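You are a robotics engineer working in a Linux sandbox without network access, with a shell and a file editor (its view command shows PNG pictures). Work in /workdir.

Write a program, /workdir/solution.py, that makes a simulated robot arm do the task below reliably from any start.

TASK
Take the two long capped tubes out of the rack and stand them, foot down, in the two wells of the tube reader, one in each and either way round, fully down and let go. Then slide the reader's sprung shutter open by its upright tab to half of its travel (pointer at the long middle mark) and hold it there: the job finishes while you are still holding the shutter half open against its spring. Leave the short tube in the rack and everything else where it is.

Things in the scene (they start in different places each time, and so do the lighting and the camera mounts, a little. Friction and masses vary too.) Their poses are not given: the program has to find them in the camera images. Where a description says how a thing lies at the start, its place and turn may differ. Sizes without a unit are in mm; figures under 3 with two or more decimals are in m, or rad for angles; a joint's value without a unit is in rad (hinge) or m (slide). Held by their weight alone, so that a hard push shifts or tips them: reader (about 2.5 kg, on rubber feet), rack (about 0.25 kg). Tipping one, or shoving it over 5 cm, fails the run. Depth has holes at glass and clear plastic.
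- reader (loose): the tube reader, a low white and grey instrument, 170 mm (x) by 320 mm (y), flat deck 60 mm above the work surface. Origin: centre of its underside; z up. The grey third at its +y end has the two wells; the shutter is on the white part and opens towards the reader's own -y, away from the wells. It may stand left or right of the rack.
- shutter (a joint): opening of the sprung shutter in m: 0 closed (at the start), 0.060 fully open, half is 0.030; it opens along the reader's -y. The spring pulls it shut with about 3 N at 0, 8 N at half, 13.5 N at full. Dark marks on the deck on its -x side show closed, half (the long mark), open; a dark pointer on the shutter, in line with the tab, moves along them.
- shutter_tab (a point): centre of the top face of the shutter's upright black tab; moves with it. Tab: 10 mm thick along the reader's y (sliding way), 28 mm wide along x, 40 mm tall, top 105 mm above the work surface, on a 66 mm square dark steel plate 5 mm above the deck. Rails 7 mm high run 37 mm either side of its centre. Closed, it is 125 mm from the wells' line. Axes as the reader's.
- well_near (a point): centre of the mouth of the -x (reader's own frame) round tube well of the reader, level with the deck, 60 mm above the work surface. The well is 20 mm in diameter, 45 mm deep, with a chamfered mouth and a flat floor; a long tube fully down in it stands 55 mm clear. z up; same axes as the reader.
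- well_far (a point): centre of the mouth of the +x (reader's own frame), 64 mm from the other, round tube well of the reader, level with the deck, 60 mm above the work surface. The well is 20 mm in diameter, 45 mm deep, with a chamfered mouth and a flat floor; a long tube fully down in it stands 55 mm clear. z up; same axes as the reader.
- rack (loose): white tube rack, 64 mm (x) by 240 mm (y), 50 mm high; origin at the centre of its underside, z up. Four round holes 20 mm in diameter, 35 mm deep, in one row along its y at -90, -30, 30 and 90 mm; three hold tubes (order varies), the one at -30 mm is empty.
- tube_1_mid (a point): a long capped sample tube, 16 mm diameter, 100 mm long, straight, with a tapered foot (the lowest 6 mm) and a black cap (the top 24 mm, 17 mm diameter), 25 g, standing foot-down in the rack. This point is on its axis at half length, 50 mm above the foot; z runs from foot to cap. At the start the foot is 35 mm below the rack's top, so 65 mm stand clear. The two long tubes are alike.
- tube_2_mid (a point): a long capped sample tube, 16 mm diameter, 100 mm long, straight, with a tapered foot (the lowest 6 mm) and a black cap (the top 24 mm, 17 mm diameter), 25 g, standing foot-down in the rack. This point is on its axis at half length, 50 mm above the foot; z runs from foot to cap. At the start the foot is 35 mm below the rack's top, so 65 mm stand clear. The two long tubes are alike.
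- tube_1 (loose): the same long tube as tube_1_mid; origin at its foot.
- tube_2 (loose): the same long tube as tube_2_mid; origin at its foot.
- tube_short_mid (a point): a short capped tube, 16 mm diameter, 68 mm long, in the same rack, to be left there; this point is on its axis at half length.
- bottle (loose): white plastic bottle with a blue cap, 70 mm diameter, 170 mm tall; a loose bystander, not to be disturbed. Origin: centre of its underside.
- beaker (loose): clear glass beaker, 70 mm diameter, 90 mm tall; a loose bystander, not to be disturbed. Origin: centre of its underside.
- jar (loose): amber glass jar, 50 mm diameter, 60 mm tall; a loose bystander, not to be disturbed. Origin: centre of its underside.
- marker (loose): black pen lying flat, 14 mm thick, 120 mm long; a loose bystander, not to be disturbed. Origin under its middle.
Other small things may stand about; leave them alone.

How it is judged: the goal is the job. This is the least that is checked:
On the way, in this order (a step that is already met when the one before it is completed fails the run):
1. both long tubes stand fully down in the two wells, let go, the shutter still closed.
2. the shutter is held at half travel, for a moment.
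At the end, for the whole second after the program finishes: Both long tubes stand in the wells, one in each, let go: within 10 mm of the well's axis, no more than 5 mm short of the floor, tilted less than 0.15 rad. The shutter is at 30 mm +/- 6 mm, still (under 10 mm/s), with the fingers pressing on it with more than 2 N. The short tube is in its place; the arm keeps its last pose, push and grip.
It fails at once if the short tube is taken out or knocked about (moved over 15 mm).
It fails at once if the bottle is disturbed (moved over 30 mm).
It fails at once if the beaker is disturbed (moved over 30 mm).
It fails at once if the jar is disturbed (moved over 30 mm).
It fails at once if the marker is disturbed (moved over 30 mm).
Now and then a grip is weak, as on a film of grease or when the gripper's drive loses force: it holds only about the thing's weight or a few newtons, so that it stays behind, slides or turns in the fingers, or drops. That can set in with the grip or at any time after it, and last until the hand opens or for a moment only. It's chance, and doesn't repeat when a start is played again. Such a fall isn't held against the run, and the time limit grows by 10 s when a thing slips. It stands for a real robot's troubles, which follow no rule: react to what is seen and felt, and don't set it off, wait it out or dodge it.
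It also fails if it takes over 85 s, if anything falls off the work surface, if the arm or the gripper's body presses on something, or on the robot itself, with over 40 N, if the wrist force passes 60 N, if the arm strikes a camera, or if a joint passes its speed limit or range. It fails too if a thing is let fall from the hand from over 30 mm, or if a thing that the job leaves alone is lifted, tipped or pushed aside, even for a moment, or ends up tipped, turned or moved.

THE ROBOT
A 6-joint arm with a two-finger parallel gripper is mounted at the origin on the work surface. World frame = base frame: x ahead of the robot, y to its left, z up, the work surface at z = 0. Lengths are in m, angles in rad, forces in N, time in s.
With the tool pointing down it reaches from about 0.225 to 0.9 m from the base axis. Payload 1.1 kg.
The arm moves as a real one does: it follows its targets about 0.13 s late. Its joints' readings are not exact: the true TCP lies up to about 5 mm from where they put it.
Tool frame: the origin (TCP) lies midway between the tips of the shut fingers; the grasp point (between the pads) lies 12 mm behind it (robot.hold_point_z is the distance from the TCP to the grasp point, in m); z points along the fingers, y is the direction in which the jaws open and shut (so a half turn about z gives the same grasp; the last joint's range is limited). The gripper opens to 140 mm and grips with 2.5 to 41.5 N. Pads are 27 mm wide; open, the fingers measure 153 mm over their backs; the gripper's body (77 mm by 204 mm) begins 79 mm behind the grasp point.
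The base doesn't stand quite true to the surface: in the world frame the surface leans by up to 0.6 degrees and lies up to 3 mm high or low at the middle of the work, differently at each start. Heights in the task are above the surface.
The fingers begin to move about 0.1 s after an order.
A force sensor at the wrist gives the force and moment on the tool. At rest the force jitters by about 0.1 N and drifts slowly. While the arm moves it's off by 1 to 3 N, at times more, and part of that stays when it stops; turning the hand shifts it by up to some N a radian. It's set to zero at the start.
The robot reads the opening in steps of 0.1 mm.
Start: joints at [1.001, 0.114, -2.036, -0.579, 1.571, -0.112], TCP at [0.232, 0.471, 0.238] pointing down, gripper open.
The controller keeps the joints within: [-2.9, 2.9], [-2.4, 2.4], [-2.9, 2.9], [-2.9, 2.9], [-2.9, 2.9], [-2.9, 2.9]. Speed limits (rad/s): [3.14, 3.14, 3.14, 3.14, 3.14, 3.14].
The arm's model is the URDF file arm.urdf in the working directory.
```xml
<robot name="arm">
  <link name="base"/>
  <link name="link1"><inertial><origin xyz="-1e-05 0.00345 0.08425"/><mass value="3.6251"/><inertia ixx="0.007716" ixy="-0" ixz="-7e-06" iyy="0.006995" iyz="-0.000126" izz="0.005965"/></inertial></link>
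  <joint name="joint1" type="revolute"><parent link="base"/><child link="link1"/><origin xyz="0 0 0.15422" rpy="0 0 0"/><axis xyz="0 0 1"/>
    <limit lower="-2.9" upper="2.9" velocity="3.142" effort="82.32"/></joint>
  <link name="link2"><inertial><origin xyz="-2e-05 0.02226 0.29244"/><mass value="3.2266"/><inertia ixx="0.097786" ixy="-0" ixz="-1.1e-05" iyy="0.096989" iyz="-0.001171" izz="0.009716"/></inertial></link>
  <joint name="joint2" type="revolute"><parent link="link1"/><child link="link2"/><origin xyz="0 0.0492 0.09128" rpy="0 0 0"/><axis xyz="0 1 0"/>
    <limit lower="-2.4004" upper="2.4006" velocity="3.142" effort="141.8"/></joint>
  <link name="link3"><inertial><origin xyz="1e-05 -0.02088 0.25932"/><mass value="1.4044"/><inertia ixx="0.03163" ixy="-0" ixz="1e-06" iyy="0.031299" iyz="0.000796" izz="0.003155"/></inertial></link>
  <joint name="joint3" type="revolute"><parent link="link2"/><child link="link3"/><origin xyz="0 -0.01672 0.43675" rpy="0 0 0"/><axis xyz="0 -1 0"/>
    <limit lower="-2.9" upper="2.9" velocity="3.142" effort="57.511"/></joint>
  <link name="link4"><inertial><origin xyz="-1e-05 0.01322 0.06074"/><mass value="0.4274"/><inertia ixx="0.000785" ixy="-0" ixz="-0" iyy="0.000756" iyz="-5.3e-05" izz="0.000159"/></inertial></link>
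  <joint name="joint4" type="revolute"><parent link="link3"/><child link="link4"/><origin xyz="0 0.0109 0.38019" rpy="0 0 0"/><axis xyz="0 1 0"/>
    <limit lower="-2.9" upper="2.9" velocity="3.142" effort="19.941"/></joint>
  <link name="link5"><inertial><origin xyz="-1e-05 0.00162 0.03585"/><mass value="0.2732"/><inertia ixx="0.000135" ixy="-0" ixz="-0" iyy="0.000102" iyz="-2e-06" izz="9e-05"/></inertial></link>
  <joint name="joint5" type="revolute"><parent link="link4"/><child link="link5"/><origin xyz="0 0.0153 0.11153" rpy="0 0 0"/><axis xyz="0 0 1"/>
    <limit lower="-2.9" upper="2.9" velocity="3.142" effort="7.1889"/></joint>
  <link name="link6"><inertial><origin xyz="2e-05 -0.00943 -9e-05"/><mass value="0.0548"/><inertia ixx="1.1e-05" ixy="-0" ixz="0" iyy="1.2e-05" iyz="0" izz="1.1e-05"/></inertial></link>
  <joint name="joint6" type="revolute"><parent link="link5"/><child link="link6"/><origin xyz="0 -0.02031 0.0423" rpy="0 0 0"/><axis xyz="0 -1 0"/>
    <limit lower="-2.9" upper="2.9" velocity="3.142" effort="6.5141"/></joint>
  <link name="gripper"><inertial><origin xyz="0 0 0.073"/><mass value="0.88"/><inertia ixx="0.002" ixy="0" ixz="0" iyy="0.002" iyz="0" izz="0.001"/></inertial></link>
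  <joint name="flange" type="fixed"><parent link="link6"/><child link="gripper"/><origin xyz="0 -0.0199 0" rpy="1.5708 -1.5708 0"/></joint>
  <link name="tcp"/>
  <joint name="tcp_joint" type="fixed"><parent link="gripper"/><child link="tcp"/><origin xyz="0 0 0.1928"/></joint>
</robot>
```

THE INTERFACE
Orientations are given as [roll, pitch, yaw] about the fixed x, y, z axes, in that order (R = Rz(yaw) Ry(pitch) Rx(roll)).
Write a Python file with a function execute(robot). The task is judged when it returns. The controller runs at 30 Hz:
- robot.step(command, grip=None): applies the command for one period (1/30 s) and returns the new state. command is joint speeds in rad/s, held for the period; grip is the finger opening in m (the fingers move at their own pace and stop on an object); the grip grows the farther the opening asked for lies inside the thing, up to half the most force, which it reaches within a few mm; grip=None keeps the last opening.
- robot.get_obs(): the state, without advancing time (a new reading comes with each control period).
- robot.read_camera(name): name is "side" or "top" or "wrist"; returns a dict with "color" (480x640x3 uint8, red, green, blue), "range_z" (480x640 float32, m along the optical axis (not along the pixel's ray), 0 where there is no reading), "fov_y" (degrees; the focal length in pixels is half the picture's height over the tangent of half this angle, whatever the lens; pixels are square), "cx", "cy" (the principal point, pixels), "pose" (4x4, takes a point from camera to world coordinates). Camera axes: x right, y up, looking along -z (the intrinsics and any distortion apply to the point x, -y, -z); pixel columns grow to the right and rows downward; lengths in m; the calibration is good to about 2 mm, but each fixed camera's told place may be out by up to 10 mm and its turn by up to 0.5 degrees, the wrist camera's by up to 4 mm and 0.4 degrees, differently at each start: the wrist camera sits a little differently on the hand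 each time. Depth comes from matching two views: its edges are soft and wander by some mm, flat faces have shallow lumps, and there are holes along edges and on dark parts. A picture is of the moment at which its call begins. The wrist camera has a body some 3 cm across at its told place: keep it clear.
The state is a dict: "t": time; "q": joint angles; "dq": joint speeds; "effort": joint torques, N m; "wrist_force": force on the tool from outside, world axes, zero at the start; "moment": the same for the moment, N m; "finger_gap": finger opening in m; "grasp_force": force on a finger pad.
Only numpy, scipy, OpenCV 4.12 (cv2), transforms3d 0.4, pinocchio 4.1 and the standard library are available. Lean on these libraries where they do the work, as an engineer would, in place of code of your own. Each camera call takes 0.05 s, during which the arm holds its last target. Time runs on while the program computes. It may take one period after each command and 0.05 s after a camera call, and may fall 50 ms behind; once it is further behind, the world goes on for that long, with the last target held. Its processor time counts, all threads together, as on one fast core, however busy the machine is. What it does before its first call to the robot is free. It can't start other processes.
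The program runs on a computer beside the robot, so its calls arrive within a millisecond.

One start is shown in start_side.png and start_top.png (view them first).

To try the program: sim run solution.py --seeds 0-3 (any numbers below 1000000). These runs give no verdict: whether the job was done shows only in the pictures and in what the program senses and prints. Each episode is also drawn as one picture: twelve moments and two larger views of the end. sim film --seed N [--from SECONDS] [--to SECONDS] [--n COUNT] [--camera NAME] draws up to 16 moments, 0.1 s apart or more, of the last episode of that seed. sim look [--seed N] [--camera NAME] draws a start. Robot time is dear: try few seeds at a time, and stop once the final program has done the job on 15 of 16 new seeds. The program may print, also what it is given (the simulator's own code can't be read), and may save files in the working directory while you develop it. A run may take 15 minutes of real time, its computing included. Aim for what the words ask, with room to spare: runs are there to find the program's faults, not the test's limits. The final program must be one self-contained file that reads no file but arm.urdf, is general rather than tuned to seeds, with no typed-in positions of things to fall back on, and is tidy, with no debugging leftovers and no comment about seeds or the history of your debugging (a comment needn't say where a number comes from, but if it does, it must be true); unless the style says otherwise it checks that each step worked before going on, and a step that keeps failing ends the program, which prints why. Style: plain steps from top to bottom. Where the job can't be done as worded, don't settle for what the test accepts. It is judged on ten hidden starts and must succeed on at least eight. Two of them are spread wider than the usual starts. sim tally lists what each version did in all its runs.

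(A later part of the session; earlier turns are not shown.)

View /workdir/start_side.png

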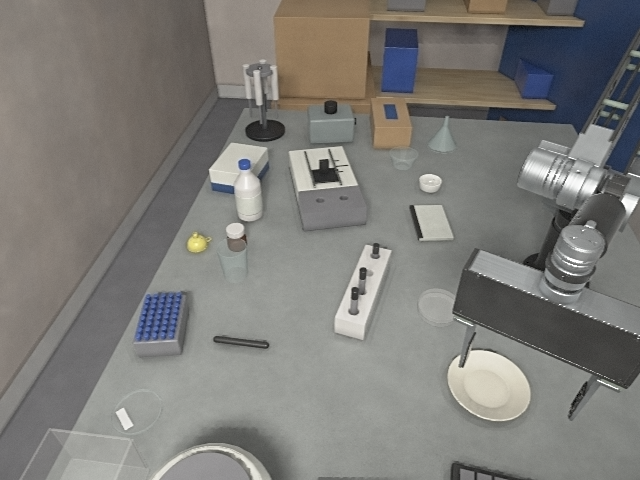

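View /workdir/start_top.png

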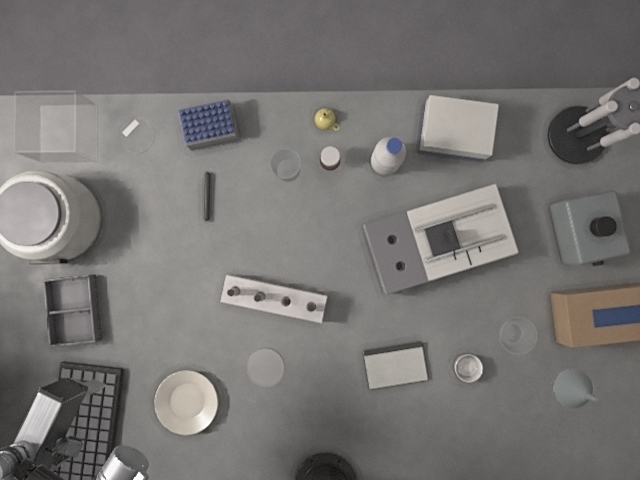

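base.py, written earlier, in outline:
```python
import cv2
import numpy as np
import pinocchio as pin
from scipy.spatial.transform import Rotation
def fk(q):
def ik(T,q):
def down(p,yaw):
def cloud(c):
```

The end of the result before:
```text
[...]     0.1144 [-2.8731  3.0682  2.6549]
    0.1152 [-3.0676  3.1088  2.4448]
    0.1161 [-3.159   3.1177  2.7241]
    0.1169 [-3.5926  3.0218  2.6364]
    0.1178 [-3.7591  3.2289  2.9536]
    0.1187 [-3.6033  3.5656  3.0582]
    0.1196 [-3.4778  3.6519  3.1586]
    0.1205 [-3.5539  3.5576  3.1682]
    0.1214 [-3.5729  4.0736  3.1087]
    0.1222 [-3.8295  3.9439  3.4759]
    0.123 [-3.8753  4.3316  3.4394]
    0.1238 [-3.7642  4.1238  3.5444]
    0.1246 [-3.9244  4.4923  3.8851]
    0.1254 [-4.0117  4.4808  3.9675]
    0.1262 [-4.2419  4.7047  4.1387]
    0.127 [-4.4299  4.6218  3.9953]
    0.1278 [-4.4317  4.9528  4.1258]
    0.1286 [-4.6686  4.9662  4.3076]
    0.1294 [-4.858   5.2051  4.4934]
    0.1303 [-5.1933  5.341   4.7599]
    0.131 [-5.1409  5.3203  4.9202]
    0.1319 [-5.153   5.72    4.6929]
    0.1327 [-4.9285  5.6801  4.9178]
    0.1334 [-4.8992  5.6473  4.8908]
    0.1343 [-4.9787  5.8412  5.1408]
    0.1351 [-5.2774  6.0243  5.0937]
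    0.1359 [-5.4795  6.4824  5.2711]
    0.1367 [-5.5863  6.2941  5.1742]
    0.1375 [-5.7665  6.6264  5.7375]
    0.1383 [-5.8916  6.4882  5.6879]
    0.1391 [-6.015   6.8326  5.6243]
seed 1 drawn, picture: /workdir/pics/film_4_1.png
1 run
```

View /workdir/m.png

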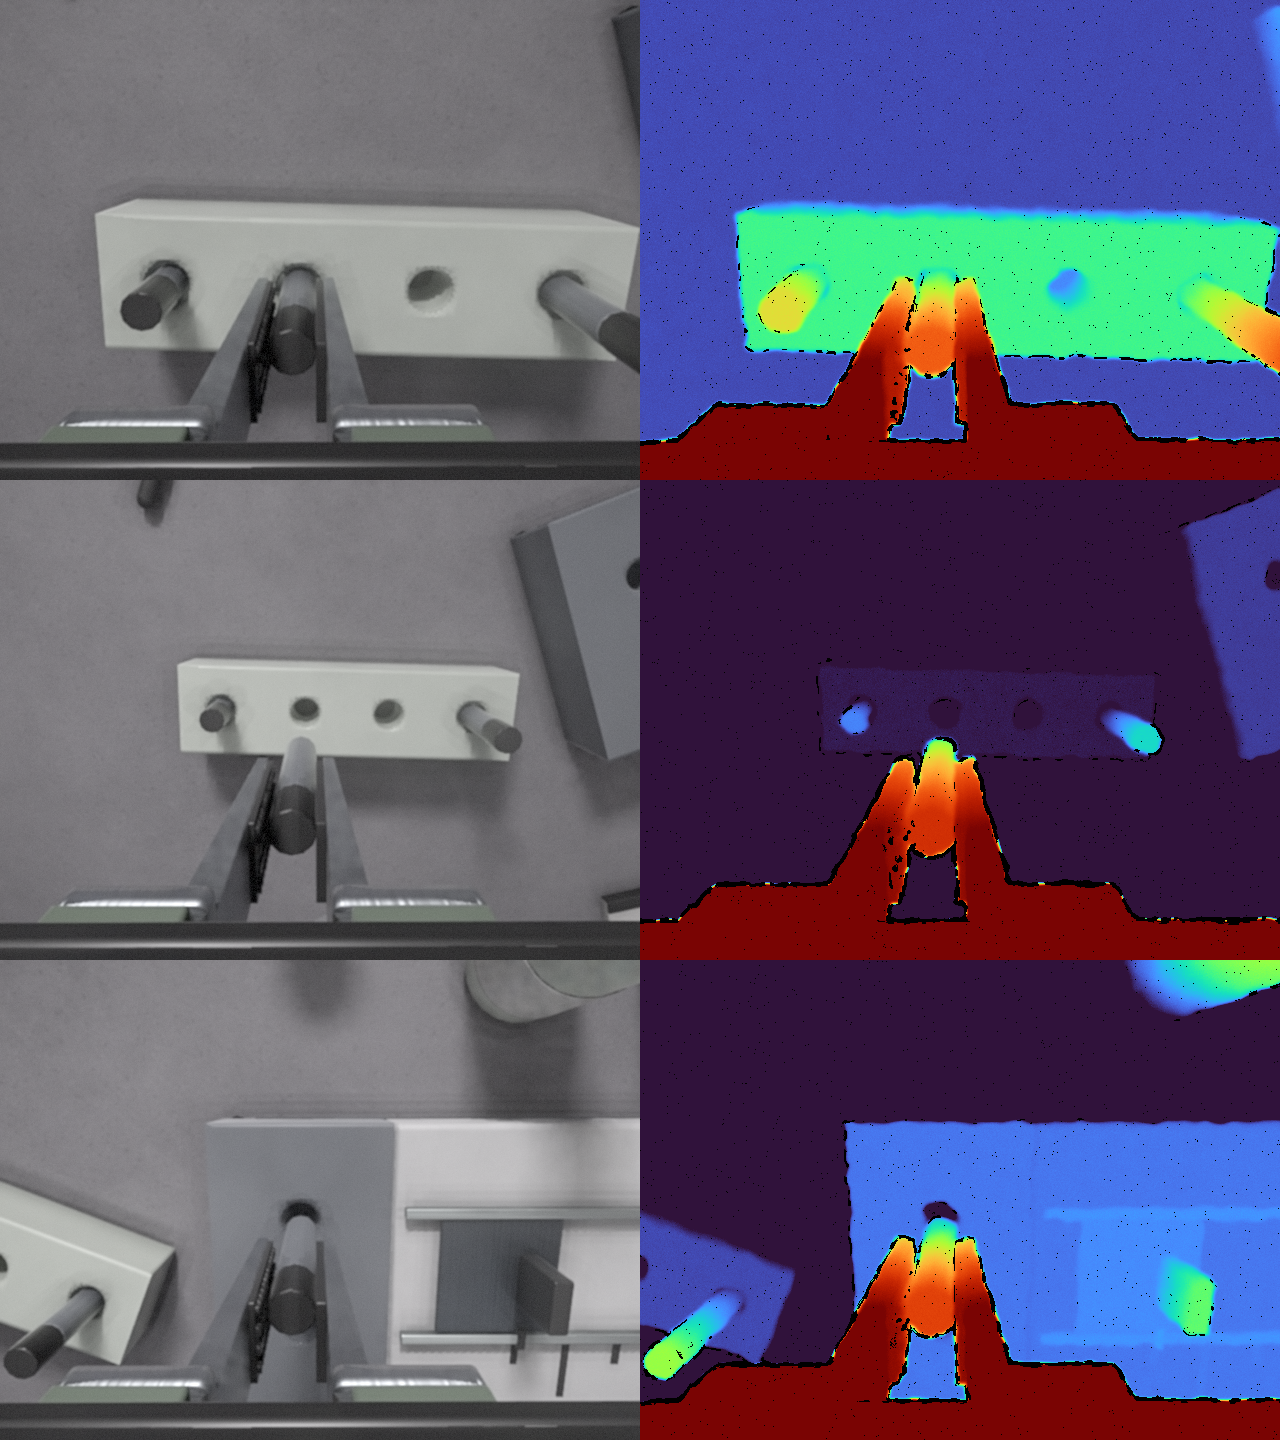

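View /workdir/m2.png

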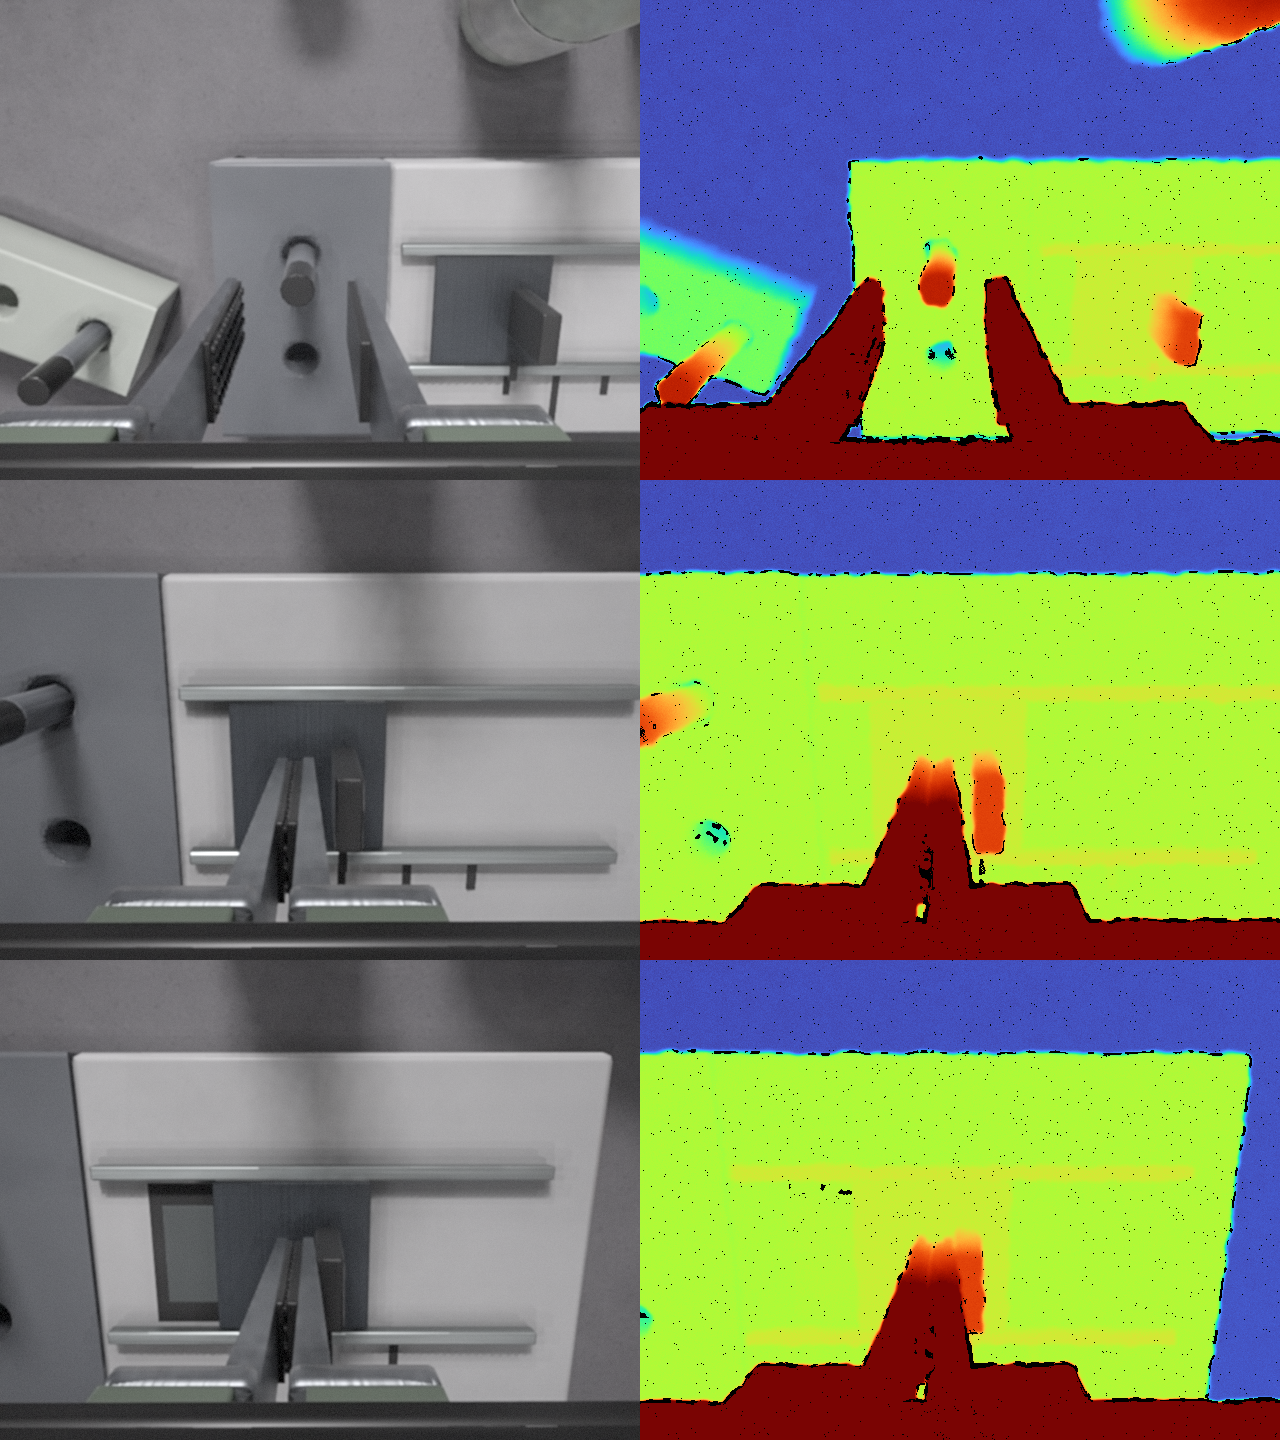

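```bash
cd /workdir; cat > t4.py <<'E'
from base import *
import pickle
d,log=pickle.load(open('d/a1.pkl','rb'))
ims=[]
for k in ['g0','g2','h0','h1']:
    c=d[k];T=fk(c['obs']['q']);P=(cloud(c).reshape(-1,3)-T[:3,3])@T[:3,:3]+[.0022,.0031,0]
    P=P[(abs(P[:,1])<.004)&(abs(P[:,0])<.03)&(abs(P[:,2]-.01)<.075)]
    im=np.full((900,360,3),255,'u1');f=lambda x,z:(int(180+x*6000),int(390+z*6000))
    cv2.rectangle(im,f(-.008,-.035),f(.008,.065),(0,0,255))
    for p in P:cv2.circle(im,f(p[0],p[2]),1,(0,0,0))
    ims.append(im)
cv2.imwrite('m.png',np.hstack(ims))
E
python t4.py
```

View /workdir/m.png

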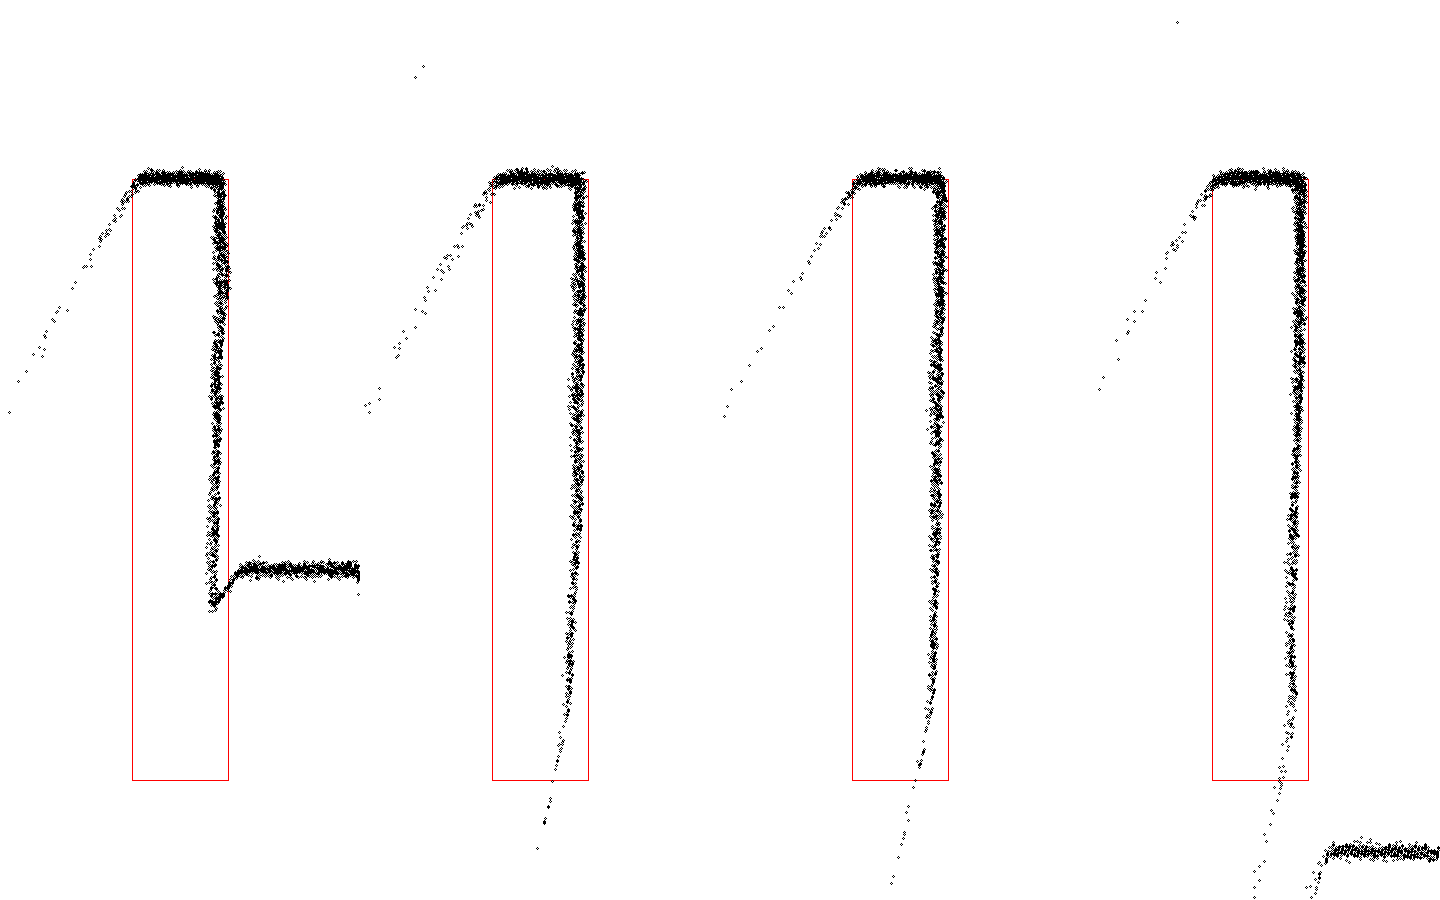

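```bash
cd /workdir; cat > solution.py <<'E'
"""Stand the two long tubes in the reader's wells, then hold its shutter half open.

The top camera finds the reader and the rack roughly. Everything that has to fit is
then measured from close by with the wrist camera. Units: m, rad, N, s.
"""
from dataclasses import dataclass

import cv2
import numpy as np
import pinocchio as pin
from scipy.spatial.transform import Rotation

cv2.setNumThreads(1)

DT = 1 / 30
UP = np.array([0.0, 0.0, 1.0])
JOINT_RANGE = np.array([2.9, 2.4, 2.9, 2.9, 2.9, 2.9]) - 0.05
JOINT_SPEED = 1.8
TRIES = 4

READER_SIZE = (0.170, 0.320, 0.060)
RACK_SIZE = (0.064, 0.240, 0.050)
RACK_HOLES = (-0.090, -0.030, 0.030, 0.090)
WELL_SPACING, WELL_DEPTH, MOUTH_RADIUS = 0.064, 0.045, 0.013
TAB_FROM_WELLS, TAB_HEIGHT, PLATE_HEIGHT, HALF_TRAVEL = 0.125, 0.045, 0.005, 0.030
TUBE_LENGTH, TUBE_RADIUS = 0.100, 0.008
PAD_WIDTH = 0.027

TRAVEL_Z = 0.20        # height of the empty fingertips, above the bottle
OPENING = 0.044        # jaws when going round a tube or the tab
GRIP_DEPTH = 0.032     # fingertips below the top of an upright tube
FIRM_GRIP = 12.0       # pad force below which a grip counts as weak

MODEL = pin.buildModelFromUrdf("arm.urdf")
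DATA = MODEL.createData()
TCP = MODEL.getFrameId("tcp")


class Failure(Exception):
    """A step could not be done; the message says why."""


# ---------------------------------------------------------------- geometry

def pose(position, rotation):
    T = np.eye(4)
    T[:3, :3], T[:3, 3] = rotation, position
    return T


def turn(axis, angle):
    return Rotation.from_euler(axis, angle).as_matrix()


def pointing_down(yaw):
    return turn("z", yaw) @ turn("x", np.pi)


def to_world(T, points):
    return np.asarray(points) @ T[:3, :3].T + T[:3, 3]


def to_local(T, points):
    return (np.asarray(points) - T[:3, 3]) @ T[:3, :3]


def shifted(T, offset):
    return pose(T[:3, 3] + offset, T[:3, :3])


def hand_over(frame):
    """Hand pointing down, jaws along the frame's y, camera away from the base."""
    yaw = np.arctan2(frame[1, 0], frame[0, 0])
    return pointing_down((yaw + np.pi / 2) % np.pi - np.pi / 2)


def forward(q):
    pin.framesForwardKinematics(MODEL, DATA, q)
    return DATA.oMf[TCP].homogeneous.copy()


def inverse(T, q):
    """Joint angles near q for the pose T, or None if there are none within range."""
    for _ in range(40):
        now = forward(q)
        error = np.r_[T[:3, 3] - now[:3, 3], pin.log3(T[:3, :3] @ now[:3, :3].T)]
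        if np.abs(error).max() < 1e-5:
            return q if (np.abs(q) < JOINT_RANGE).all() else None
        J = pin.computeFrameJacobian(MODEL, DATA, q, TCP, pin.LOCAL_WORLD_ALIGNED)
        step = np.linalg.solve(J.T @ J + 1e-6 * np.eye(6), J.T @ error)
        q = q + step * min(1.0, 0.4 / np.abs(step).max())
    return None


# ---------------------------------------------------------------- the robot

class View:
    """One picture, with its depth as points in the world."""

    def __init__(self, shot, shift):
        self.pose = shifted(np.asarray(shot["pose"]), shift)
        self.focal = 240 / np.tan(np.radians(shot["fov_y"]) / 2)
        self.centre = shot["cx"], shot["cy"]
        self.grey = cv2.cvtColor(shot["color"], cv2.COLOR_RGB2GRAY).astype(np.float32)
        rows, cols = np.nonzero(shot["range_z"] > 0)
        z = shot["range_z"][rows, cols]
        self.points = to_world(self.pose, np.c_[(cols - shot["cx"]) / self.focal * z,
                                                (shot["cy"] - rows) / self.focal * z, -z])
        self.shades = self.grey[rows, cols]

    def flat(self, frame, xs, ys, z=0.0):
        """Brightness on a grid in a plane of the frame: rows along xs, columns along ys."""
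        grid = np.stack(np.broadcast_arrays(xs[:, None], ys[None, :], z), axis=-1)
        p = to_local(self.pose, to_world(frame, grid))
        cols = self.centre[0] - self.focal * p[..., 0] / p[..., 2]
        rows = self.centre[1] + self.focal * p[..., 1] / p[..., 2]
        return cv2.remap(self.grey, cols.astype(np.float32), rows.astype(np.float32),
                         cv2.INTER_LINEAR, borderMode=cv2.BORDER_REPLICATE)


class Arm:
    def __init__(self, robot):
        self.robot = robot
        self.state = robot.get_obs()
        self.target = np.array(self.state["q"])
        self.sag = np.zeros(6)             # joint readings minus targets, at rest
        self.camera_shift = np.zeros(3)    # true minus told camera place, tool frame

    @property
    def tool(self):
        return forward(np.array(self.state["q"]))

    @property
    def force(self):
        return np.array(self.state["wrist_force"])

    def step(self, q, grip=None):
        speed = np.clip((q - self.target) / DT, -1.3 * JOINT_SPEED, 1.3 * JOINT_SPEED)
        self.state = self.robot.step(speed, grip)
        self.target = self.target + speed * DT

    def wait(self, seconds, grip=None):
        for _ in range(round(seconds / DT)):
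            self.step(self.target, grip)

    def solve(self, T, q):
        q = inverse(T, q)
        if q is None:
            raise Failure(f"the arm cannot reach {T[:3, 3].round(3)}")
        return q

    def nudge(self, offset):
        """Shift the hand's target by a small offset in one period."""
        self.step(self.solve(shifted(forward(self.target), offset), self.target))

    def move(self, goal, speed=0.5, grip=None, settle=True):
        """Move the fingertips smoothly along a straight line; speed is the peak speed."""
        start = forward(self.target + self.sag)
        line = goal[:3, 3] - start[:3, 3]
        swing = pin.log3(goal[:3, :3] @ start[:3, :3].T)
        knots = np.linspace(0, 1, 25)
        path = [self.target + self.sag]
        for s in knots[1:]:
            path.append(self.solve(pose(start[:3, 3] + s * line,
                                        pin.exp3(s * swing) @ start[:3, :3]), path[-1]))
        path = np.array(path) - self.sag
        length = np.linalg.norm(line)
        joint_rate = np.abs(np.diff(path, axis=0)).max() / knots[1]
        seconds = max(1.875 * length / speed, 1.875 * joint_rate / JOINT_SPEED,
                      2.0 * np.sqrt(length), 0.2)
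        for u in np.linspace(0, 1, int(seconds / DT) + 2)[1:]:
            s = u ** 3 * (10 - 15 * u + 6 * u * u)
            self.step(np.array([np.interp(s, knots, joint) for joint in path.T]), grip)
        if settle:
            self.wait(0.3)

    def rise(self, z):
        if self.tool[2, 3] < z - 0.005:
            now = forward(self.target + self.sag)
            self.move(shifted(now, (z - now[2, 3]) * UP), settle=False)

    def hover(self, goal, grip=None):
        """Bring the empty hand to a pose in free space, crossing at the travel height."""
        if np.linalg.norm(goal[:2, 3] - self.tool[:2, 3]) > 0.07:
            self.rise(TRAVEL_Z)
            if goal[2, 3] < TRAVEL_Z:
                self.move(shifted(goal, (TRAVEL_Z - goal[2, 3]) * UP), grip=grip, settle=False)
        self.move(goal, grip=grip)
        self.sag = np.array(self.state["q"]) - self.target

    def fingers(self, opening):
        """Order an opening and wait until the fingers have stopped."""
        self.wait(0.2, opening)
        for _ in range(15):
            gap = self.state["finger_gap"]
            self.wait(0.1)
            if abs(self.state["finger_gap"] - gap) < 0.0003:
                break

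    def grips(self, width):
        return abs(self.state["finger_gap"] - width) < 0.004

    def grips_firmly(self, width):
        return self.grips(width) and self.state["grasp_force"] > FIRM_GRIP

    def look(self, camera="wrist"):
        shift = self.tool[:3, :3] @ self.camera_shift if camera == "wrist" else np.zeros(3)
        return View(self.robot.read_camera(camera), shift)


def calibrate_wrist_camera(arm):
    """Correct the camera's told place so that the open pads are seen where they are."""
    p = to_local(arm.tool, arm.look().points)
    p = p[(p[:, 2] > -0.045) & (p[:, 2] < -0.010) & (np.abs(p[:, 0]) < 0.025)]
    fronts, faces = [], []
    for side in (-1, 1):
        pad = p[np.abs(p[:, 1] - side * arm.state["finger_gap"] / 2) < 0.012]
        face = pad[np.abs(pad[:, 0]) < 0.006]
        if len(face) < 30:
            raise Failure("the wrist camera does not see the finger pads")
        fronts.append(np.percentile(pad[:, 0], 90))
        faces.append(np.median(face[:, 1]))
    arm.camera_shift += [PAD_WIDTH / 2 - np.mean(fronts), -np.mean(faces), 0.0]


# ---------------------------------------------------------------- finding things

class Bench:
    """Heights above the work surface, on a grid, as the top camera sees them."""
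    CELL = 0.005
    CORNER = np.array([0.05, -0.70])
    SHAPE = (190, 280)

    def __init__(self, view):
        cells = np.floor((view.points[:, :2] - self.CORNER) / self.CELL).astype(int)
        inside = ((cells >= 0) & (cells < self.SHAPE)).all(axis=1)
        self.points, self.shades = view.points[inside], view.shades[inside]
        basis = np.c_[self.points[:, :2], np.ones(len(self.points))]
        z = self.points[:, 2]
        plane = np.zeros(3)
        for tolerance in (0.025, 0.012, 0.006):
            near = np.flatnonzero(np.abs(z - basis @ plane) < tolerance)[::7]
            plane = np.linalg.lstsq(basis[near], z[near], rcond=None)[0]
        self.heights = np.zeros(self.SHAPE)
        np.maximum.at(self.heights, tuple(cells[inside].T), z - basis @ plane)

    def height_at(self, points):
        cells = np.floor((points[..., :2] - self.CORNER) / self.CELL).astype(int)
        cells = np.clip(cells, 0, np.array(self.SHAPE) - 1)
        return self.heights[cells[..., 0], cells[..., 1]]

    def find_block(self, size, name):
        """Frame on the top of the free-standing block that best matches the size."""
        raised = ((self.heights > size[2] - 0.015) & (self.heights < 0.125)).astype(np.float32)
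        x, y = np.mgrid[-42:43, -42:43] * self.CELL
        best = (-np.inf,)
        for yaw in np.radians(np.arange(-90, 90, 3)):
            c, s = np.cos(yaw), np.sin(yaw)
            outside = np.maximum(np.abs(c * x + s * y) - size[0] / 2,
                                 np.abs(c * y - s * x) - size[1] / 2)
            top, rim = outside < 0, (outside > 0) & (outside < 0.02)
            kernel = (top / top.sum() - rim / rim.sum()).astype(np.float32)
            score = cv2.filter2D(raised, -1, kernel, borderType=cv2.BORDER_CONSTANT)
            _, peak, _, (col, row) = cv2.minMaxLoc(score)
            best = max(best, (peak, row, col, yaw))
        peak, row, col, yaw = best
        if peak < 0.6:
            raise Failure(f"the top camera does not see the {name}")
        xy = self.CORNER + (np.array([row, col]) + 0.5) * self.CELL
        return pose([*xy, size[2]], turn("z", yaw))

    def find_reader(self):
        """The reader's frame at deck height, with +y towards its grey end."""
        reader = self.find_block(READER_SIZE, "reader")
        p = to_local(reader, self.points)
        plus, minus = (np.median(self.shades[(np.abs(p[:, 0]) < 0.07)
                                             & (np.abs(p[:, 1] - y) < 0.03)])
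                       for y in (0.11, -0.11))
        return reader if plus < minus else reader @ pose([0, 0, 0], turn("z", np.pi))


def level_with_top(view, frame, half_x, half_y):
    """The frame moved up or down to the flat top seen around its origin."""
    p = to_local(frame, view.points)
    top = p[(np.abs(p) < [half_x, half_y, 0.015]).all(axis=1), 2]
    if len(top) < 500:
        raise Failure("the wrist camera does not see what the top camera found")
    return shifted(frame, np.median(top) * UP)


def find_wells(arm, reader):
    """Frame midway between the wells' mouths, with the reader's axes."""
    frame = reader @ pose([0, READER_SIZE[1] / 3, 0], np.eye(3))
    pixel = 0.0004
    axis = np.arange(-85, 86) * pixel
    radius = np.hypot(*np.mgrid[-40:41, -40:41]) * pixel
    inner = (radius < MOUTH_RADIUS) & (radius > MOUTH_RADIUS - 0.002)
    outer = (radius >= MOUTH_RADIUS) & (radius < MOUTH_RADIUS + 0.002)
    rim = (inner / inner.sum() - outer / outer.sum()).astype(np.float32)
    for _ in range(TRIES):
        hand = hand_over(frame)
        arm.hover(pose(frame[:3, 3] + 0.11 * UP - 0.02 * hand[:, 0], hand), grip=0.1)
        view = arm.look()
        frame = level_with_top(view, frame, 0.06, 0.03)
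        mouths = []
        for x in (-WELL_SPACING / 2, WELL_SPACING / 2):
            # A mouth is dark on one side and bright on the other: any change from the deck counts.
            patch = cv2.GaussianBlur(view.flat(frame, x + axis, axis), (0, 0), 1.0)
            odd = np.minimum(np.abs(patch / np.median(patch) - 1), 0.12)
            odd = cv2.morphologyEx(odd, cv2.MORPH_CLOSE,
                                   cv2.getStructuringElement(cv2.MORPH_ELLIPSE, (13, 13)))
            dark = cv2.blur(patch, (31, 31))
            _, _, (col, row), _ = cv2.minMaxLoc(dark)
            near = np.hypot(axis[:, None] - axis[row], axis[None, :] - axis[col]) < 0.008
            _, _, _, (col, row) = cv2.minMaxLoc(cv2.filter2D(odd, -1, rim), near.astype(np.uint8))
            mouths.append(to_world(frame, [x + axis[row], axis[col], 0]))
        line, middle = mouths[1] - mouths[0], np.mean(mouths, axis=0)
        if abs(np.linalg.norm(line) - WELL_SPACING) < 0.003:
            return pose(middle, turn("z", np.arctan2(line[1], line[0])))
        frame = pose(middle, frame[:3, :3])
    raise Failure("the two wells were not found on the reader")


def top_face(view, around, radius, low, high):
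    """Centre of the highest flat face near a point, between two heights above that point."""
    p = view.points - around
    p = p[(np.hypot(p[:, 0], p[:, 1]) < radius) & (p[:, 2] > low) & (p[:, 2] < high)]
    if len(p) < 100:
        return None
    z = np.median(p[p[:, 2] > np.percentile(p[:, 2], 95) - 0.004, 2])
    return around + p[np.abs(p[:, 2] - z) < 0.002].mean(axis=0)


@dataclass
class HeldTube:
    foot: np.ndarray    # in the tool frame
    lean: float         # about the jaws' axis; 0 when the foot points along the fingers


def find_held_tube(arm):
    """Fit the side and the top of the tube in the plane between the pads."""
    if not arm.grips(2 * TUBE_RADIUS):
        return None
    p = to_local(arm.tool, arm.look().points)
    p = p[(np.abs(p) < [0.08, 0.004, 0.07]).all(axis=1)][:, [0, 2]]
    outline = np.unique(np.round(p / 0.001), axis=0) * 0.001
    best = (0,)
    for lean in np.radians(np.arange(-75, 76, 1.5)):
        across = (outline - [0, -0.012]) @ [np.cos(lean), -np.sin(lean)]
        counts, edges = np.histogram(across, bins=44, range=(-0.015, 0.029))
        counts = np.convolve(counts, [1, 1, 1], "same")
        best = max(best, (counts.max(), lean, edges[counts.argmax()] + 0.0005))
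    if best[0] < 50:
        return None
    _, lean, side = best
    axes = np.array([[np.cos(lean), -np.sin(lean)], [np.sin(lean), np.cos(lean)]])
    across, along = axes @ (p - [0, -0.012]).T
    top = np.percentile(along[(across < side + 0.002) & (across > side - 0.012)], 6)
    flank = (np.abs(across - side) < 0.003) & (along > top + 0.005) & (along < top + 0.06)
    if flank.sum() < 100:
        return None
    # Blur in the depth thins the tube, more so towards its foot.
    seen_radius = 0.0072 - 0.014 * (along[flank] - top)
    slope, offset = np.polyfit(along[flank], across[flank] - seen_radius, 1)
    end = top + TUBE_LENGTH
    x, z = np.array([offset + slope * end, end]) @ axes + [0, -0.012]
    return HeldTube(np.array([x, 0.0, z]), lean + np.arctan(slope))


# ---------------------------------------------------------------- the tubes

def long_tube_caps(arm, rack):
    """Tops of the long tubes that stand in the rack."""
    hand = hand_over(rack)
    arm.hover(pose(rack[:3, 3] + (TRAVEL_Z - rack[2, 3]) * UP - 0.04 * hand[:, 0], hand),
              grip=OPENING)
    view = arm.look()
    rack = level_with_top(view, rack, 0.02, 0.10)
    caps = [top_face(view, to_world(rack, [0, y, 0]), 0.029, 0.05, 0.08) for y in RACK_HOLES]
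    return [cap for cap in caps if cap is not None]


def pick_standing_tube(arm, cap, hand):
    """Grip an upright tube by its cap and start to lift it; True if it comes along."""
    arm.hover(pose(cap + 0.025 * UP, hand), grip=OPENING)
    cap = top_face(arm.look(), cap, 0.02, -0.012, 0.012)
    if cap is None:
        return False
    grasp = pose(cap - GRIP_DEPTH * UP, hand)
    arm.move(shifted(grasp, (GRIP_DEPTH + 0.01) * UP), settle=False)
    arm.move(grasp, speed=0.15)
    arm.fingers(TUBE_RADIUS)
    if arm.grips_firmly(2 * TUBE_RADIUS):
        arm.move(shifted(grasp, 0.022 * UP), speed=0.1)
        tube = find_held_tube(arm)
        print("lifted", arm.state["t"], tube, arm.state["grasp_force"])
        if (tube and arm.grips_firmly(2 * TUBE_RADIUS)
                and tube.foot[2] < TUBE_LENGTH - GRIP_DEPTH + 0.004):
            return True
        slid = tube.foot[2] - (TUBE_LENGTH - GRIP_DEPTH) if tube else 0.022
        arm.move(shifted(grasp, np.clip(slid, 0, 0.022) * UP), speed=0.08)
    print("The grip on the tube did not hold; letting go to try again.")
    arm.fingers(OPENING)
    arm.rise(cap[2] + 0.025)
    return False


def tube_upright_at(foot, tube, hand):
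    """Pose of the tool that stands the held tube upright with its foot at a point."""
    rotation = hand @ turn("y", -tube.lean)
    return pose(foot - rotation @ tube.foot, rotation)


def lower_into_well(arm, height):
    """Lower the tube from a height above the mouth, giving way sideways, until it is stopped."""
    rest, start = arm.force, forward(arm.target)[2, 3]
    for _ in range(round(6 / DT)):
        depth = start - forward(arm.target)[2, 3] - height
        force = arm.force - rest
        if force[2] > 3.5 or depth > WELL_DEPTH + 0.004 or not arm.grips(2 * TUBE_RADIUS):
            break
        speed = np.interp(depth, [0.006, 0.012, WELL_DEPTH - 0.012, WELL_DEPTH - 0.005],
                          [0.025, 0.06, 0.06, 0.012])
        sideways = 0.0015 * (force[:2] - np.clip(force[:2], -1.0, 1.0))
        arm.nudge(np.r_[sideways, -speed] * DT)
    print("lowered", depth, force.round(1))
    arm.wait(0.2)


def put_tube_in_well(arm, bench, well, hand):
    """Carry the held tube to a well, lower it to the floor and let go."""
    tube = find_held_tube(arm)
    if tube is None:
        return
    way = np.linspace(arm.tool[:3, 3], well, 60)[:, None] + 0.012 * np.c_[
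        np.mgrid[-2:3, -2:3].reshape(2, -1).T, np.zeros(25)]
    clear = np.clip(bench.height_at(way).max(), well[2] + 0.055, 0.2) + 0.02
    above = tube_upright_at(np.r_[well[:2], clear], tube, hand)
    arm.rise(above[2, 3])
    arm.move(above, settle=False)
    arm.move(tube_upright_at(well + 0.03 * UP, tube, hand))
    for _ in range(TRIES):
        tube = find_held_tube(arm)
        print("held", arm.state["t"], tube, arm.state["grasp_force"])
        if tube is None:
            print("The tube is no longer in the fingers.")
            break
        foot = to_world(arm.tool, tube.foot) - well
        print("foot", foot)
        if foot[2] < 0.004 - WELL_DEPTH and np.hypot(*foot[:2]) < 0.008:
            break
        if foot[2] < 0.006:
            arm.move(shifted(arm.tool, (0.008 - foot[2]) * UP), speed=0.1, settle=False)
        arm.move(tube_upright_at(well + 0.008 * UP, tube, hand), speed=0.1)
        lower_into_well(arm, 0.008)
    else:
        raise Failure("the tube does not go down into the well")
    arm.fingers(OPENING)
    arm.rise(well[2] + 0.09)


def well_is_filled(view, well):
    cap = top_face(view, well, 0.02, 0.03, 0.075)
    print("cap", None if cap is None else cap - well)
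    return (cap is not None and np.hypot(*(cap - well)[:2]) < 0.009
            and abs(cap[2] - well[2] - (TUBE_LENGTH - WELL_DEPTH)) < 0.004)


def empty_wells(arm, wells):
    """Mouths of the wells in which no tube stands fully down, the far one first."""
    hand = hand_over(wells)
    arm.hover(pose(wells[:3, 3] + 0.10 * UP - 0.04 * hand[:, 0], hand), grip=OPENING)
    view = arm.look()
    mouths = [wells[:3, 3] + side * WELL_SPACING / 2 * hand[:, 0] for side in (1, -1)]
    return [mouth for mouth in mouths if not well_is_filled(view, mouth)]


# ---------------------------------------------------------------- the shutter

def shutter_position(arm, wells):
    """Distance from the reader's grey end to the leading edge of the shutter's plate."""
    view = arm.look()
    xs = np.linspace(0.019, 0.027, 9) * (hand_over(wells)[:, 0] @ wells[:3, 0])

    def dark_to_white(first, last, z):
        ys = np.arange(first, last, -0.00025)
        rise = np.gradient(cv2.GaussianBlur(view.flat(wells, xs, ys, z), (0, 0), 2).mean(axis=0))
        return ys[rise.argmax()]

    return (dark_to_white(-0.025, -0.070, 0.0)
            - dark_to_white(-TAB_FROM_WELLS - 0.008, -TAB_FROM_WELLS - 0.085, PLATE_HEIGHT))


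def hold_shutter_half_open(arm, wells):
    """Grip the tab and slide it to half travel; True if it is then held there."""
    hand, opening_way = hand_over(wells), -wells[:3, 1]
    tab = to_world(wells, [0, -TAB_FROM_WELLS, TAB_HEIGHT])
    arm.hover(pose(tab + 0.025 * UP, hand), grip=OPENING)
    seen = top_face(arm.look(), tab, 0.025, -0.01, 0.01)
    if seen is None:
        return False
    print("tab", to_local(wells, seen))
    grasp = pose(seen - 0.022 * UP, hand)
    arm.move(shifted(grasp, 0.03 * UP), settle=False)
    arm.move(grasp, speed=0.15)
    closed = shutter_position(arm, wells)
    arm.fingers(0.0)
    travel = opened = 0.0
    for _ in range(TRIES):
        if not arm.grips_firmly(0.010):
            break
        travel += HALF_TRAVEL - opened
        if abs(travel - HALF_TRAVEL) > 0.01:
            break
        arm.move(shifted(grasp, travel * opening_way), speed=0.05)
        arm.wait(0.5)
        opened = shutter_position(arm, wells) - closed
        print("shutter", closed, opened, arm.force, arm.state["finger_gap"], arm.state["grasp_force"])
        arm.wait(0.1)
        if abs(opened - HALF_TRAVEL) < 0.0012 and arm.grips_firmly(0.010):
            print(f"The shutter is held {1000 * opened:.1f} mm open.")
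            return True
    print("The shutter is not held at half travel; easing it shut to try again.")
    arm.move(grasp, speed=0.05)
    arm.fingers(OPENING)
    return False


# ---------------------------------------------------------------- the job

def do_job(arm):
    # 1. Find the reader and the rack from above, then the wells from close by.
    bench = Bench(arm.look("top"))
    reader = bench.find_reader()
    rack = bench.find_block(RACK_SIZE, "rack")
    arm.fingers(OPENING)
    calibrate_wrist_camera(arm)
    wells = find_wells(arm, reader)
    print("cal", arm.camera_shift, "wells", to_local(reader, wells[:3, 3]), reader[:3, 3], rack[:3, 3])

    # 2. Fill the wells one at a time, looking after each tube at which are still empty.
    empty = empty_wells(arm, wells)
    for _ in range(2 + TRIES):
        caps = long_tube_caps(arm, rack)
        if not caps:
            raise Failure("no long tube is left in the rack")
        cap = min(caps, key=lambda cap: np.linalg.norm(cap - empty[0]))
        if not any(pick_standing_tube(arm, cap, hand_over(rack)) for _ in range(TRIES)):
            raise Failure("the tube cannot be lifted out of the rack")
        put_tube_in_well(arm, bench, empty[0], hand_over(wells))
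        empty = empty_wells(arm, wells)
        if not empty:
            break
    else:
        raise Failure("a well is still empty after several tries")
    print("Both long tubes stand in the wells.")

    # 3. Slide the shutter half open and keep holding it.
    if not any(hold_shutter_half_open(arm, wells) for _ in range(TRIES)):
        raise Failure("the shutter cannot be held half open")


def execute(robot):
    try:
        do_job(Arm(robot))
    except Failure as reason:
        print(f"Stopped: {reason}.")
E
cat > dev.py <<'E'
import pickle,os,time
exec(open('solution.py').read())
_ex=execute
class Rec:
    def __init__(s,r): s.r=r; s.log=[]; s.pics=[]; s.hold_point_z=r.hold_point_z
    def get_obs(s): return s.r.get_obs()
    def step(s,c,g=None):
        o=s.r.step(c,g); s.log.append((o,g)); return o
    def read_camera(s,n):
        o=s.r.get_obs(); c=s.r.read_camera(n); s.pics.append(dict(c,obs=o,name=n)); return c
def execute(robot):
    np.set_printoptions(precision=4,suppress=True)
    r=Rec(robot)
    try: _ex(r)
    finally:
        k=f'd/r{int(time.time()*100)%10**7}.pkl'; print('saved',k); pickle.dump((r.pics,r.log),open(k,'wb'))
E
sim run dev.py --seeds 0-3
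```

```text
seed 0: stopped at 65.77 s: the program stopped with an error, or used up its computing time (65.77 s, 0.85 s of it while the program computed)
  peaks (forces smoothed over 0.04 s; joint_speed as a share of its limit): {'wrist_N': 18.98, 'joint_speed': 0.4}
  printed:
    Traceback (most recent call last):
      File "/workdir/dev.py", line 16, in execute
        k=f'd/r{int(time.time()*100)%10**7}.pkl'; print('saved',k); pickle.dump((r.pics,r.log),open(k,'wb'))
                                                                    ~~~~~~~~~~~^^^^^^^^^^^^^^^^^^^^^^^^^^^^^
    OSError: [Errno 27] File too large
    cal [ 0.0025 -0.0007  0.    ] wells [-0.0064  0.1019  0.0081] [0.5675 0.1675 0.06  ] [ 0.5175 -0.1725  0.05  ]
    cap None
    cap None
    lifted 10.8167 HeldTube(foot=array([0.0008, 0.    , 0.0671]), lean=np.float64(0.01523917107912865)) 20.742787197232246
    held 13.6833 HeldTube(foot=array([0.001 , 0.    , 0.0671]), lean=np.float64(0.016341158539886505)) 20.742923120269552
    foot [-0.0006 -0.      0.0295]
    lowered 0.04622592401496609 [-0.5 -0.7  4.1]
    held 16.4667 HeldTube(foot=array([-0.0002,  0.    ,  0.067 ]), lean=np.float64(0.00518862361708472)) 20.75023359619081
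    foot [-0.0002  0.0007 -0.0446]
    cap [-0.002  -0.0003  0.055 ]
    cap None
    lifted 24.8333 HeldTube(foot=array([0.0001, 0.    , 0.067 ]), lean=np.float64(0.008500612455360136)) 20.748060957994312
    held 27.9667 HeldTube(foot=array([0.0006, 0.    , 0.0671]), lean=np.float64(0.019341410424608477)) 20.74817307991907
    foot [ 0.0001 -0.0001  0.0296]
    lowered 0.0462250228752483 [-0.3 -1.   4.4]
    held 30.75 HeldTube(foot=array([-0.0007,  0.    ,  0.067 ]), lean=np.float64(0.0005028177690108611)) 20.757163820089772
    foot [-0.      0.0009 -0.0445]
    cap [-0.0022  0.0002  0.055 ]
    cap [-0.001  -0.0009  0.0549]
    Both long tubes stand in the wells.
    tab [-0.0002 -0.1261  0.0439]
    shutter 0.0915 0.02425000000000002 [ 6.8967  2.2008 -6.3346] 0.009936 20.694565773010254
    shutter 0.0915 0.027250000000000024 [ 6.366   2.4088 -5.9752] 0.009936 20.690182149410248
    shutter 0.0915 0.028500000000000025 [ 6.2784  2.6396 -5.9116] 0.009936 20.688897371292114
    shutter 0.0915 0.028750000000000026 [ 6.3019  2.9069 -5.9035] 0.009936 20.688355565071106
    The shutter is not held at half travel; easing it shut to try again.
    tab [ 0.0008 -0.1329  0.044 ]
    shutter 0.0915 0.02400000000000002 [ 6.4273  2.4029 -6.1413] 0.009936 20.716795921325684
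    shutter 0.0915 0.027250000000000024 [ 6.2042  2.5245 -5.9041] 0.009936 20.714785158634186
    shutter 0.0915 0.028250000000000025 [ 6.1178  2.5827 -6.1091] 0.009936 20.713714063167572
    The shutter is not held at half travel; easing it shut to try again.
    tab [ 0.0025 -0.1399  0.0436]
    shutter 0.0915 0.05650000000000005 [ 6.751   2.3009 -6.0007] 0.009936 20.710312128067017
    The shutter is not held at half travel; easing it shut to try again.
    tab [ 0.0014 -0.1437  0.0436]
    shutter 0.13575000000000004 -0.0050000000000000044 [ 6.7396  2.3225 -6.3643] 0.009936 20.71311503648758
    The shutter is not held at half travel; easing it shut to try again.
    Stopped: the shutter cannot be held half open.
    saved d/r1815749.pkl
seed 1: ran (38.88 s, 0.81 s of it while the program computed)
  peaks (forces smoothed over 0.04 s; joint_speed as a share of its limit): {'wrist_N': 11.61, 'joint_speed': 0.49}
  printed:
    cal [0.002  0.0029 0.    ] wells [0.006  0.0919 0.0032] [ 0.5825 -0.1775  0.06  ] [0.5125 0.1375 0.05  ]
    cap None
    cap None
    lifted 10.975 HeldTube(foot=array([-0.0001,  0.    ,  0.0669]), lean=np.float64(-0.0032814659466658125)) 20.74757100082934
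    held 13.2083 HeldTube(foot=array([0.0003, 0.    , 0.0669]), lean=np.float64(0.003657417031229484)) 20.747693753801286
    foot [-0.0004  0.0002  0.0296]
    lowered 0.04902443671157553 [-0.4 -0.1  1.1]
    held 16.225 HeldTube(foot=array([0.0001, 0.    , 0.0618]), lean=np.float64(0.0022801205707616186)) 6.130672130675521
    foot [-0.0007  0.0001 -0.0444]
    cap [-0.0009 -0.0006  0.0551]
    cap None
    lifted 23.9917 HeldTube(foot=array([-0.0011,  0.    ,  0.067 ]), lean=np.float64(-0.003192759352131754)) 20.748526747338474
    held 26.4583 HeldTube(foot=array([-0.0012,  0.    ,  0.0668]), lean=np.float64(-0.0031570336319298427)) 20.748540891800076
    foot [ 0.     -0.0002  0.0299]
    lowered 0.04582300334776166 [-0.2  0.6  4.9]
    held 29.2083 HeldTube(foot=array([-0.0017,  0.    ,  0.0667]), lean=np.float64(-0.010610897518766274)) 20.75398331740871
    foot [ 0.0013 -0.0003 -0.0442]
    cap [-0.001  -0.0005  0.0552]
    cap [ 0.0006 -0.0004  0.055 ]
    Both long tubes stand in the wells.
    tab [ 0.0008 -0.125   0.0447]
    shutter 0.0915 0.026500000000000024 [-10.7844   5.3631   3.8564] 0.009936 20.727677643299103
    shutter 0.0915 0.029750000000000026 [-11.0771   5.9758   4.3249] 0.009936 20.72749435901642
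    The shutter is held 29.8 mm open.
    saved d/r1808510.pkl
seed 2: ran (41.43 s, 0.83 s of it while the program computed)
  peaks (forces smoothed over 0.04 s; joint_speed as a share of its limit): {'wrist_N': 11.2, 'joint_speed': 0.43}
  printed:
    cal [ 0.003  -0.0001  0.    ] wells [-0.0062  0.1029  0.0055] [0.5175 0.2525 0.06  ] [ 0.5625 -0.1125  0.05  ]
    cap None
    cap None
    lifted 9.9333 HeldTube(foot=array([0.0003, 0.    , 0.0673]), lean=np.float64(0.008735646479971819)) 20.749436183832586
    held 13.0667 HeldTube(foot=array([0.0009, 0.    , 0.0672]), lean=np.float64(0.01735704007912752)) 20.75004025362432
    foot [ 0.0005 -0.0003  0.0296]
    lowered 0.049025695643349 [-0.  -0.1  2.8]
    held 16.0833 HeldTube(foot=array([0.0007, 0.    , 0.0631]), lean=np.float64(0.019327977627330198)) 20.749688569922
    foot [-0.0002  0.0004 -0.0451]
    cap [-0.0022 -0.0007  0.055 ]
    cap None
    lifted 25.2167 HeldTube(foot=array([0.0002, 0.    , 0.0674]), lean=np.float64(0.008623112067030689)) 20.71552557274117
    held 28.8833 HeldTube(foot=array([0.0003, 0.    , 0.0674]), lean=np.float64(0.010738452637346841)) 20.715578688905225
    foot [-0.001   0.0001  0.0297]
    lowered 0.04702499143397391 [-0.6 -0.7  4.5]
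    held 31.7333 HeldTube(foot=array([-0.0003,  0.    ,  0.0674]), lean=np.float64(0.0029672812591482016)) 20.727832289412618
    foot [ 0.0005  0.0006 -0.0455]
    cap [-0.002  -0.0008  0.0549]
    cap [ 0.0008 -0.0021  0.0543]
    Both long tubes stand in the wells.
    tab [ 0.0026 -0.1254  0.0432]
    shutter 0.0905 0.028500000000000025 [ 1.0721  6.657  -7.1046] 0.009936 20.675730407238007
    shutter 0.0905 0.030000000000000027 [ 1.4402  6.4829 -7.5084] 0.009936 20.675305724143982
    The shutter is held 30.0 mm open.
    saved d/r1810276.pkl
seed 3: ran (41.09 s, 0.89 s of it while the program computed)
  peaks (forces smoothed over 0.04 s; joint_speed as a share of its limit): {'wrist_N': 11.14, 'joint_speed': 0.43}
  printed:
    cal [0.0004 0.0003 0.    ] wells [-0.0028  0.1167  0.0013] [ 0.4825 -0.3075  0.06  ] [0.5525 0.1275 0.05  ]
    cap None
    cap None
    lifted 11.5917 HeldTube(foot=array([0.0018, 0.    , 0.0673]), lean=np.float64(0.01856765834383149)) 20.74116653180681
    held 14.025 HeldTube(foot=array([0.0014, 0.    , 0.0674]), lean=np.float64(0.013513111783997894)) 20.741170735418564
    foot [-0.0002  0.      0.0298]
    lowered 0.0462231018163655 [-0.1  0.7  4.9]
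    held 16.8083 HeldTube(foot=array([-0.0006,  0.    ,  0.0672]), lean=np.float64(-0.008747880203169193)) 20.74753792015599
    foot [-0.0008 -0.0006 -0.0445]
    cap [-0.0011  0.0007  0.0553]
    cap None
    lifted 25.4417 HeldTube(foot=array([0.0003, 0.    , 0.0672]), lean=np.float64(0.011008206579452074)) 20.73140206404787
    held 28.5417 HeldTube(foot=array([0.0004, 0.    , 0.0672]), lean=np.float64(0.012035304677494158)) 20.731659252978716
    foot [0.0011 0.0002 0.0304]
    lowered 0.04702047044292263 [-0.3  0.5  4. ]
    held 31.3917 HeldTube(foot=array([0.0001, 0.    , 0.067 ]), lean=np.float64(0.009714353333323135)) 20.74067398934858
    foot [ 0.001  -0.0007 -0.0455]
    cap [-0.0024 -0.      0.0553]
    cap [-0.0011  0.0014  0.0542]
    Both long tubes stand in the wells.
    tab [ 0.0004 -0.1253  0.0444]
    shutter 0.09775 0.027250000000000024 [-5.075   6.8672  4.5259] 0.009936 20.746920704841614
    shutter 0.09775 0.030000000000000027 [-5.3161  7.4144  5.0979] 0.009936 20.74719876050949
    The shutter is held 30.0 mm open.
    saved d/r1807582.pkl
seed 0 drawn, picture: /workdir/pics/film_8_0.png
seed 1 drawn, picture: /workdir/pics/film_8_1.png
seed 2 drawn, picture: /workdir/pics/film_8_2.png
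seed 3 drawn, picture: /workdir/pics/film_8_3.png
4 run
```

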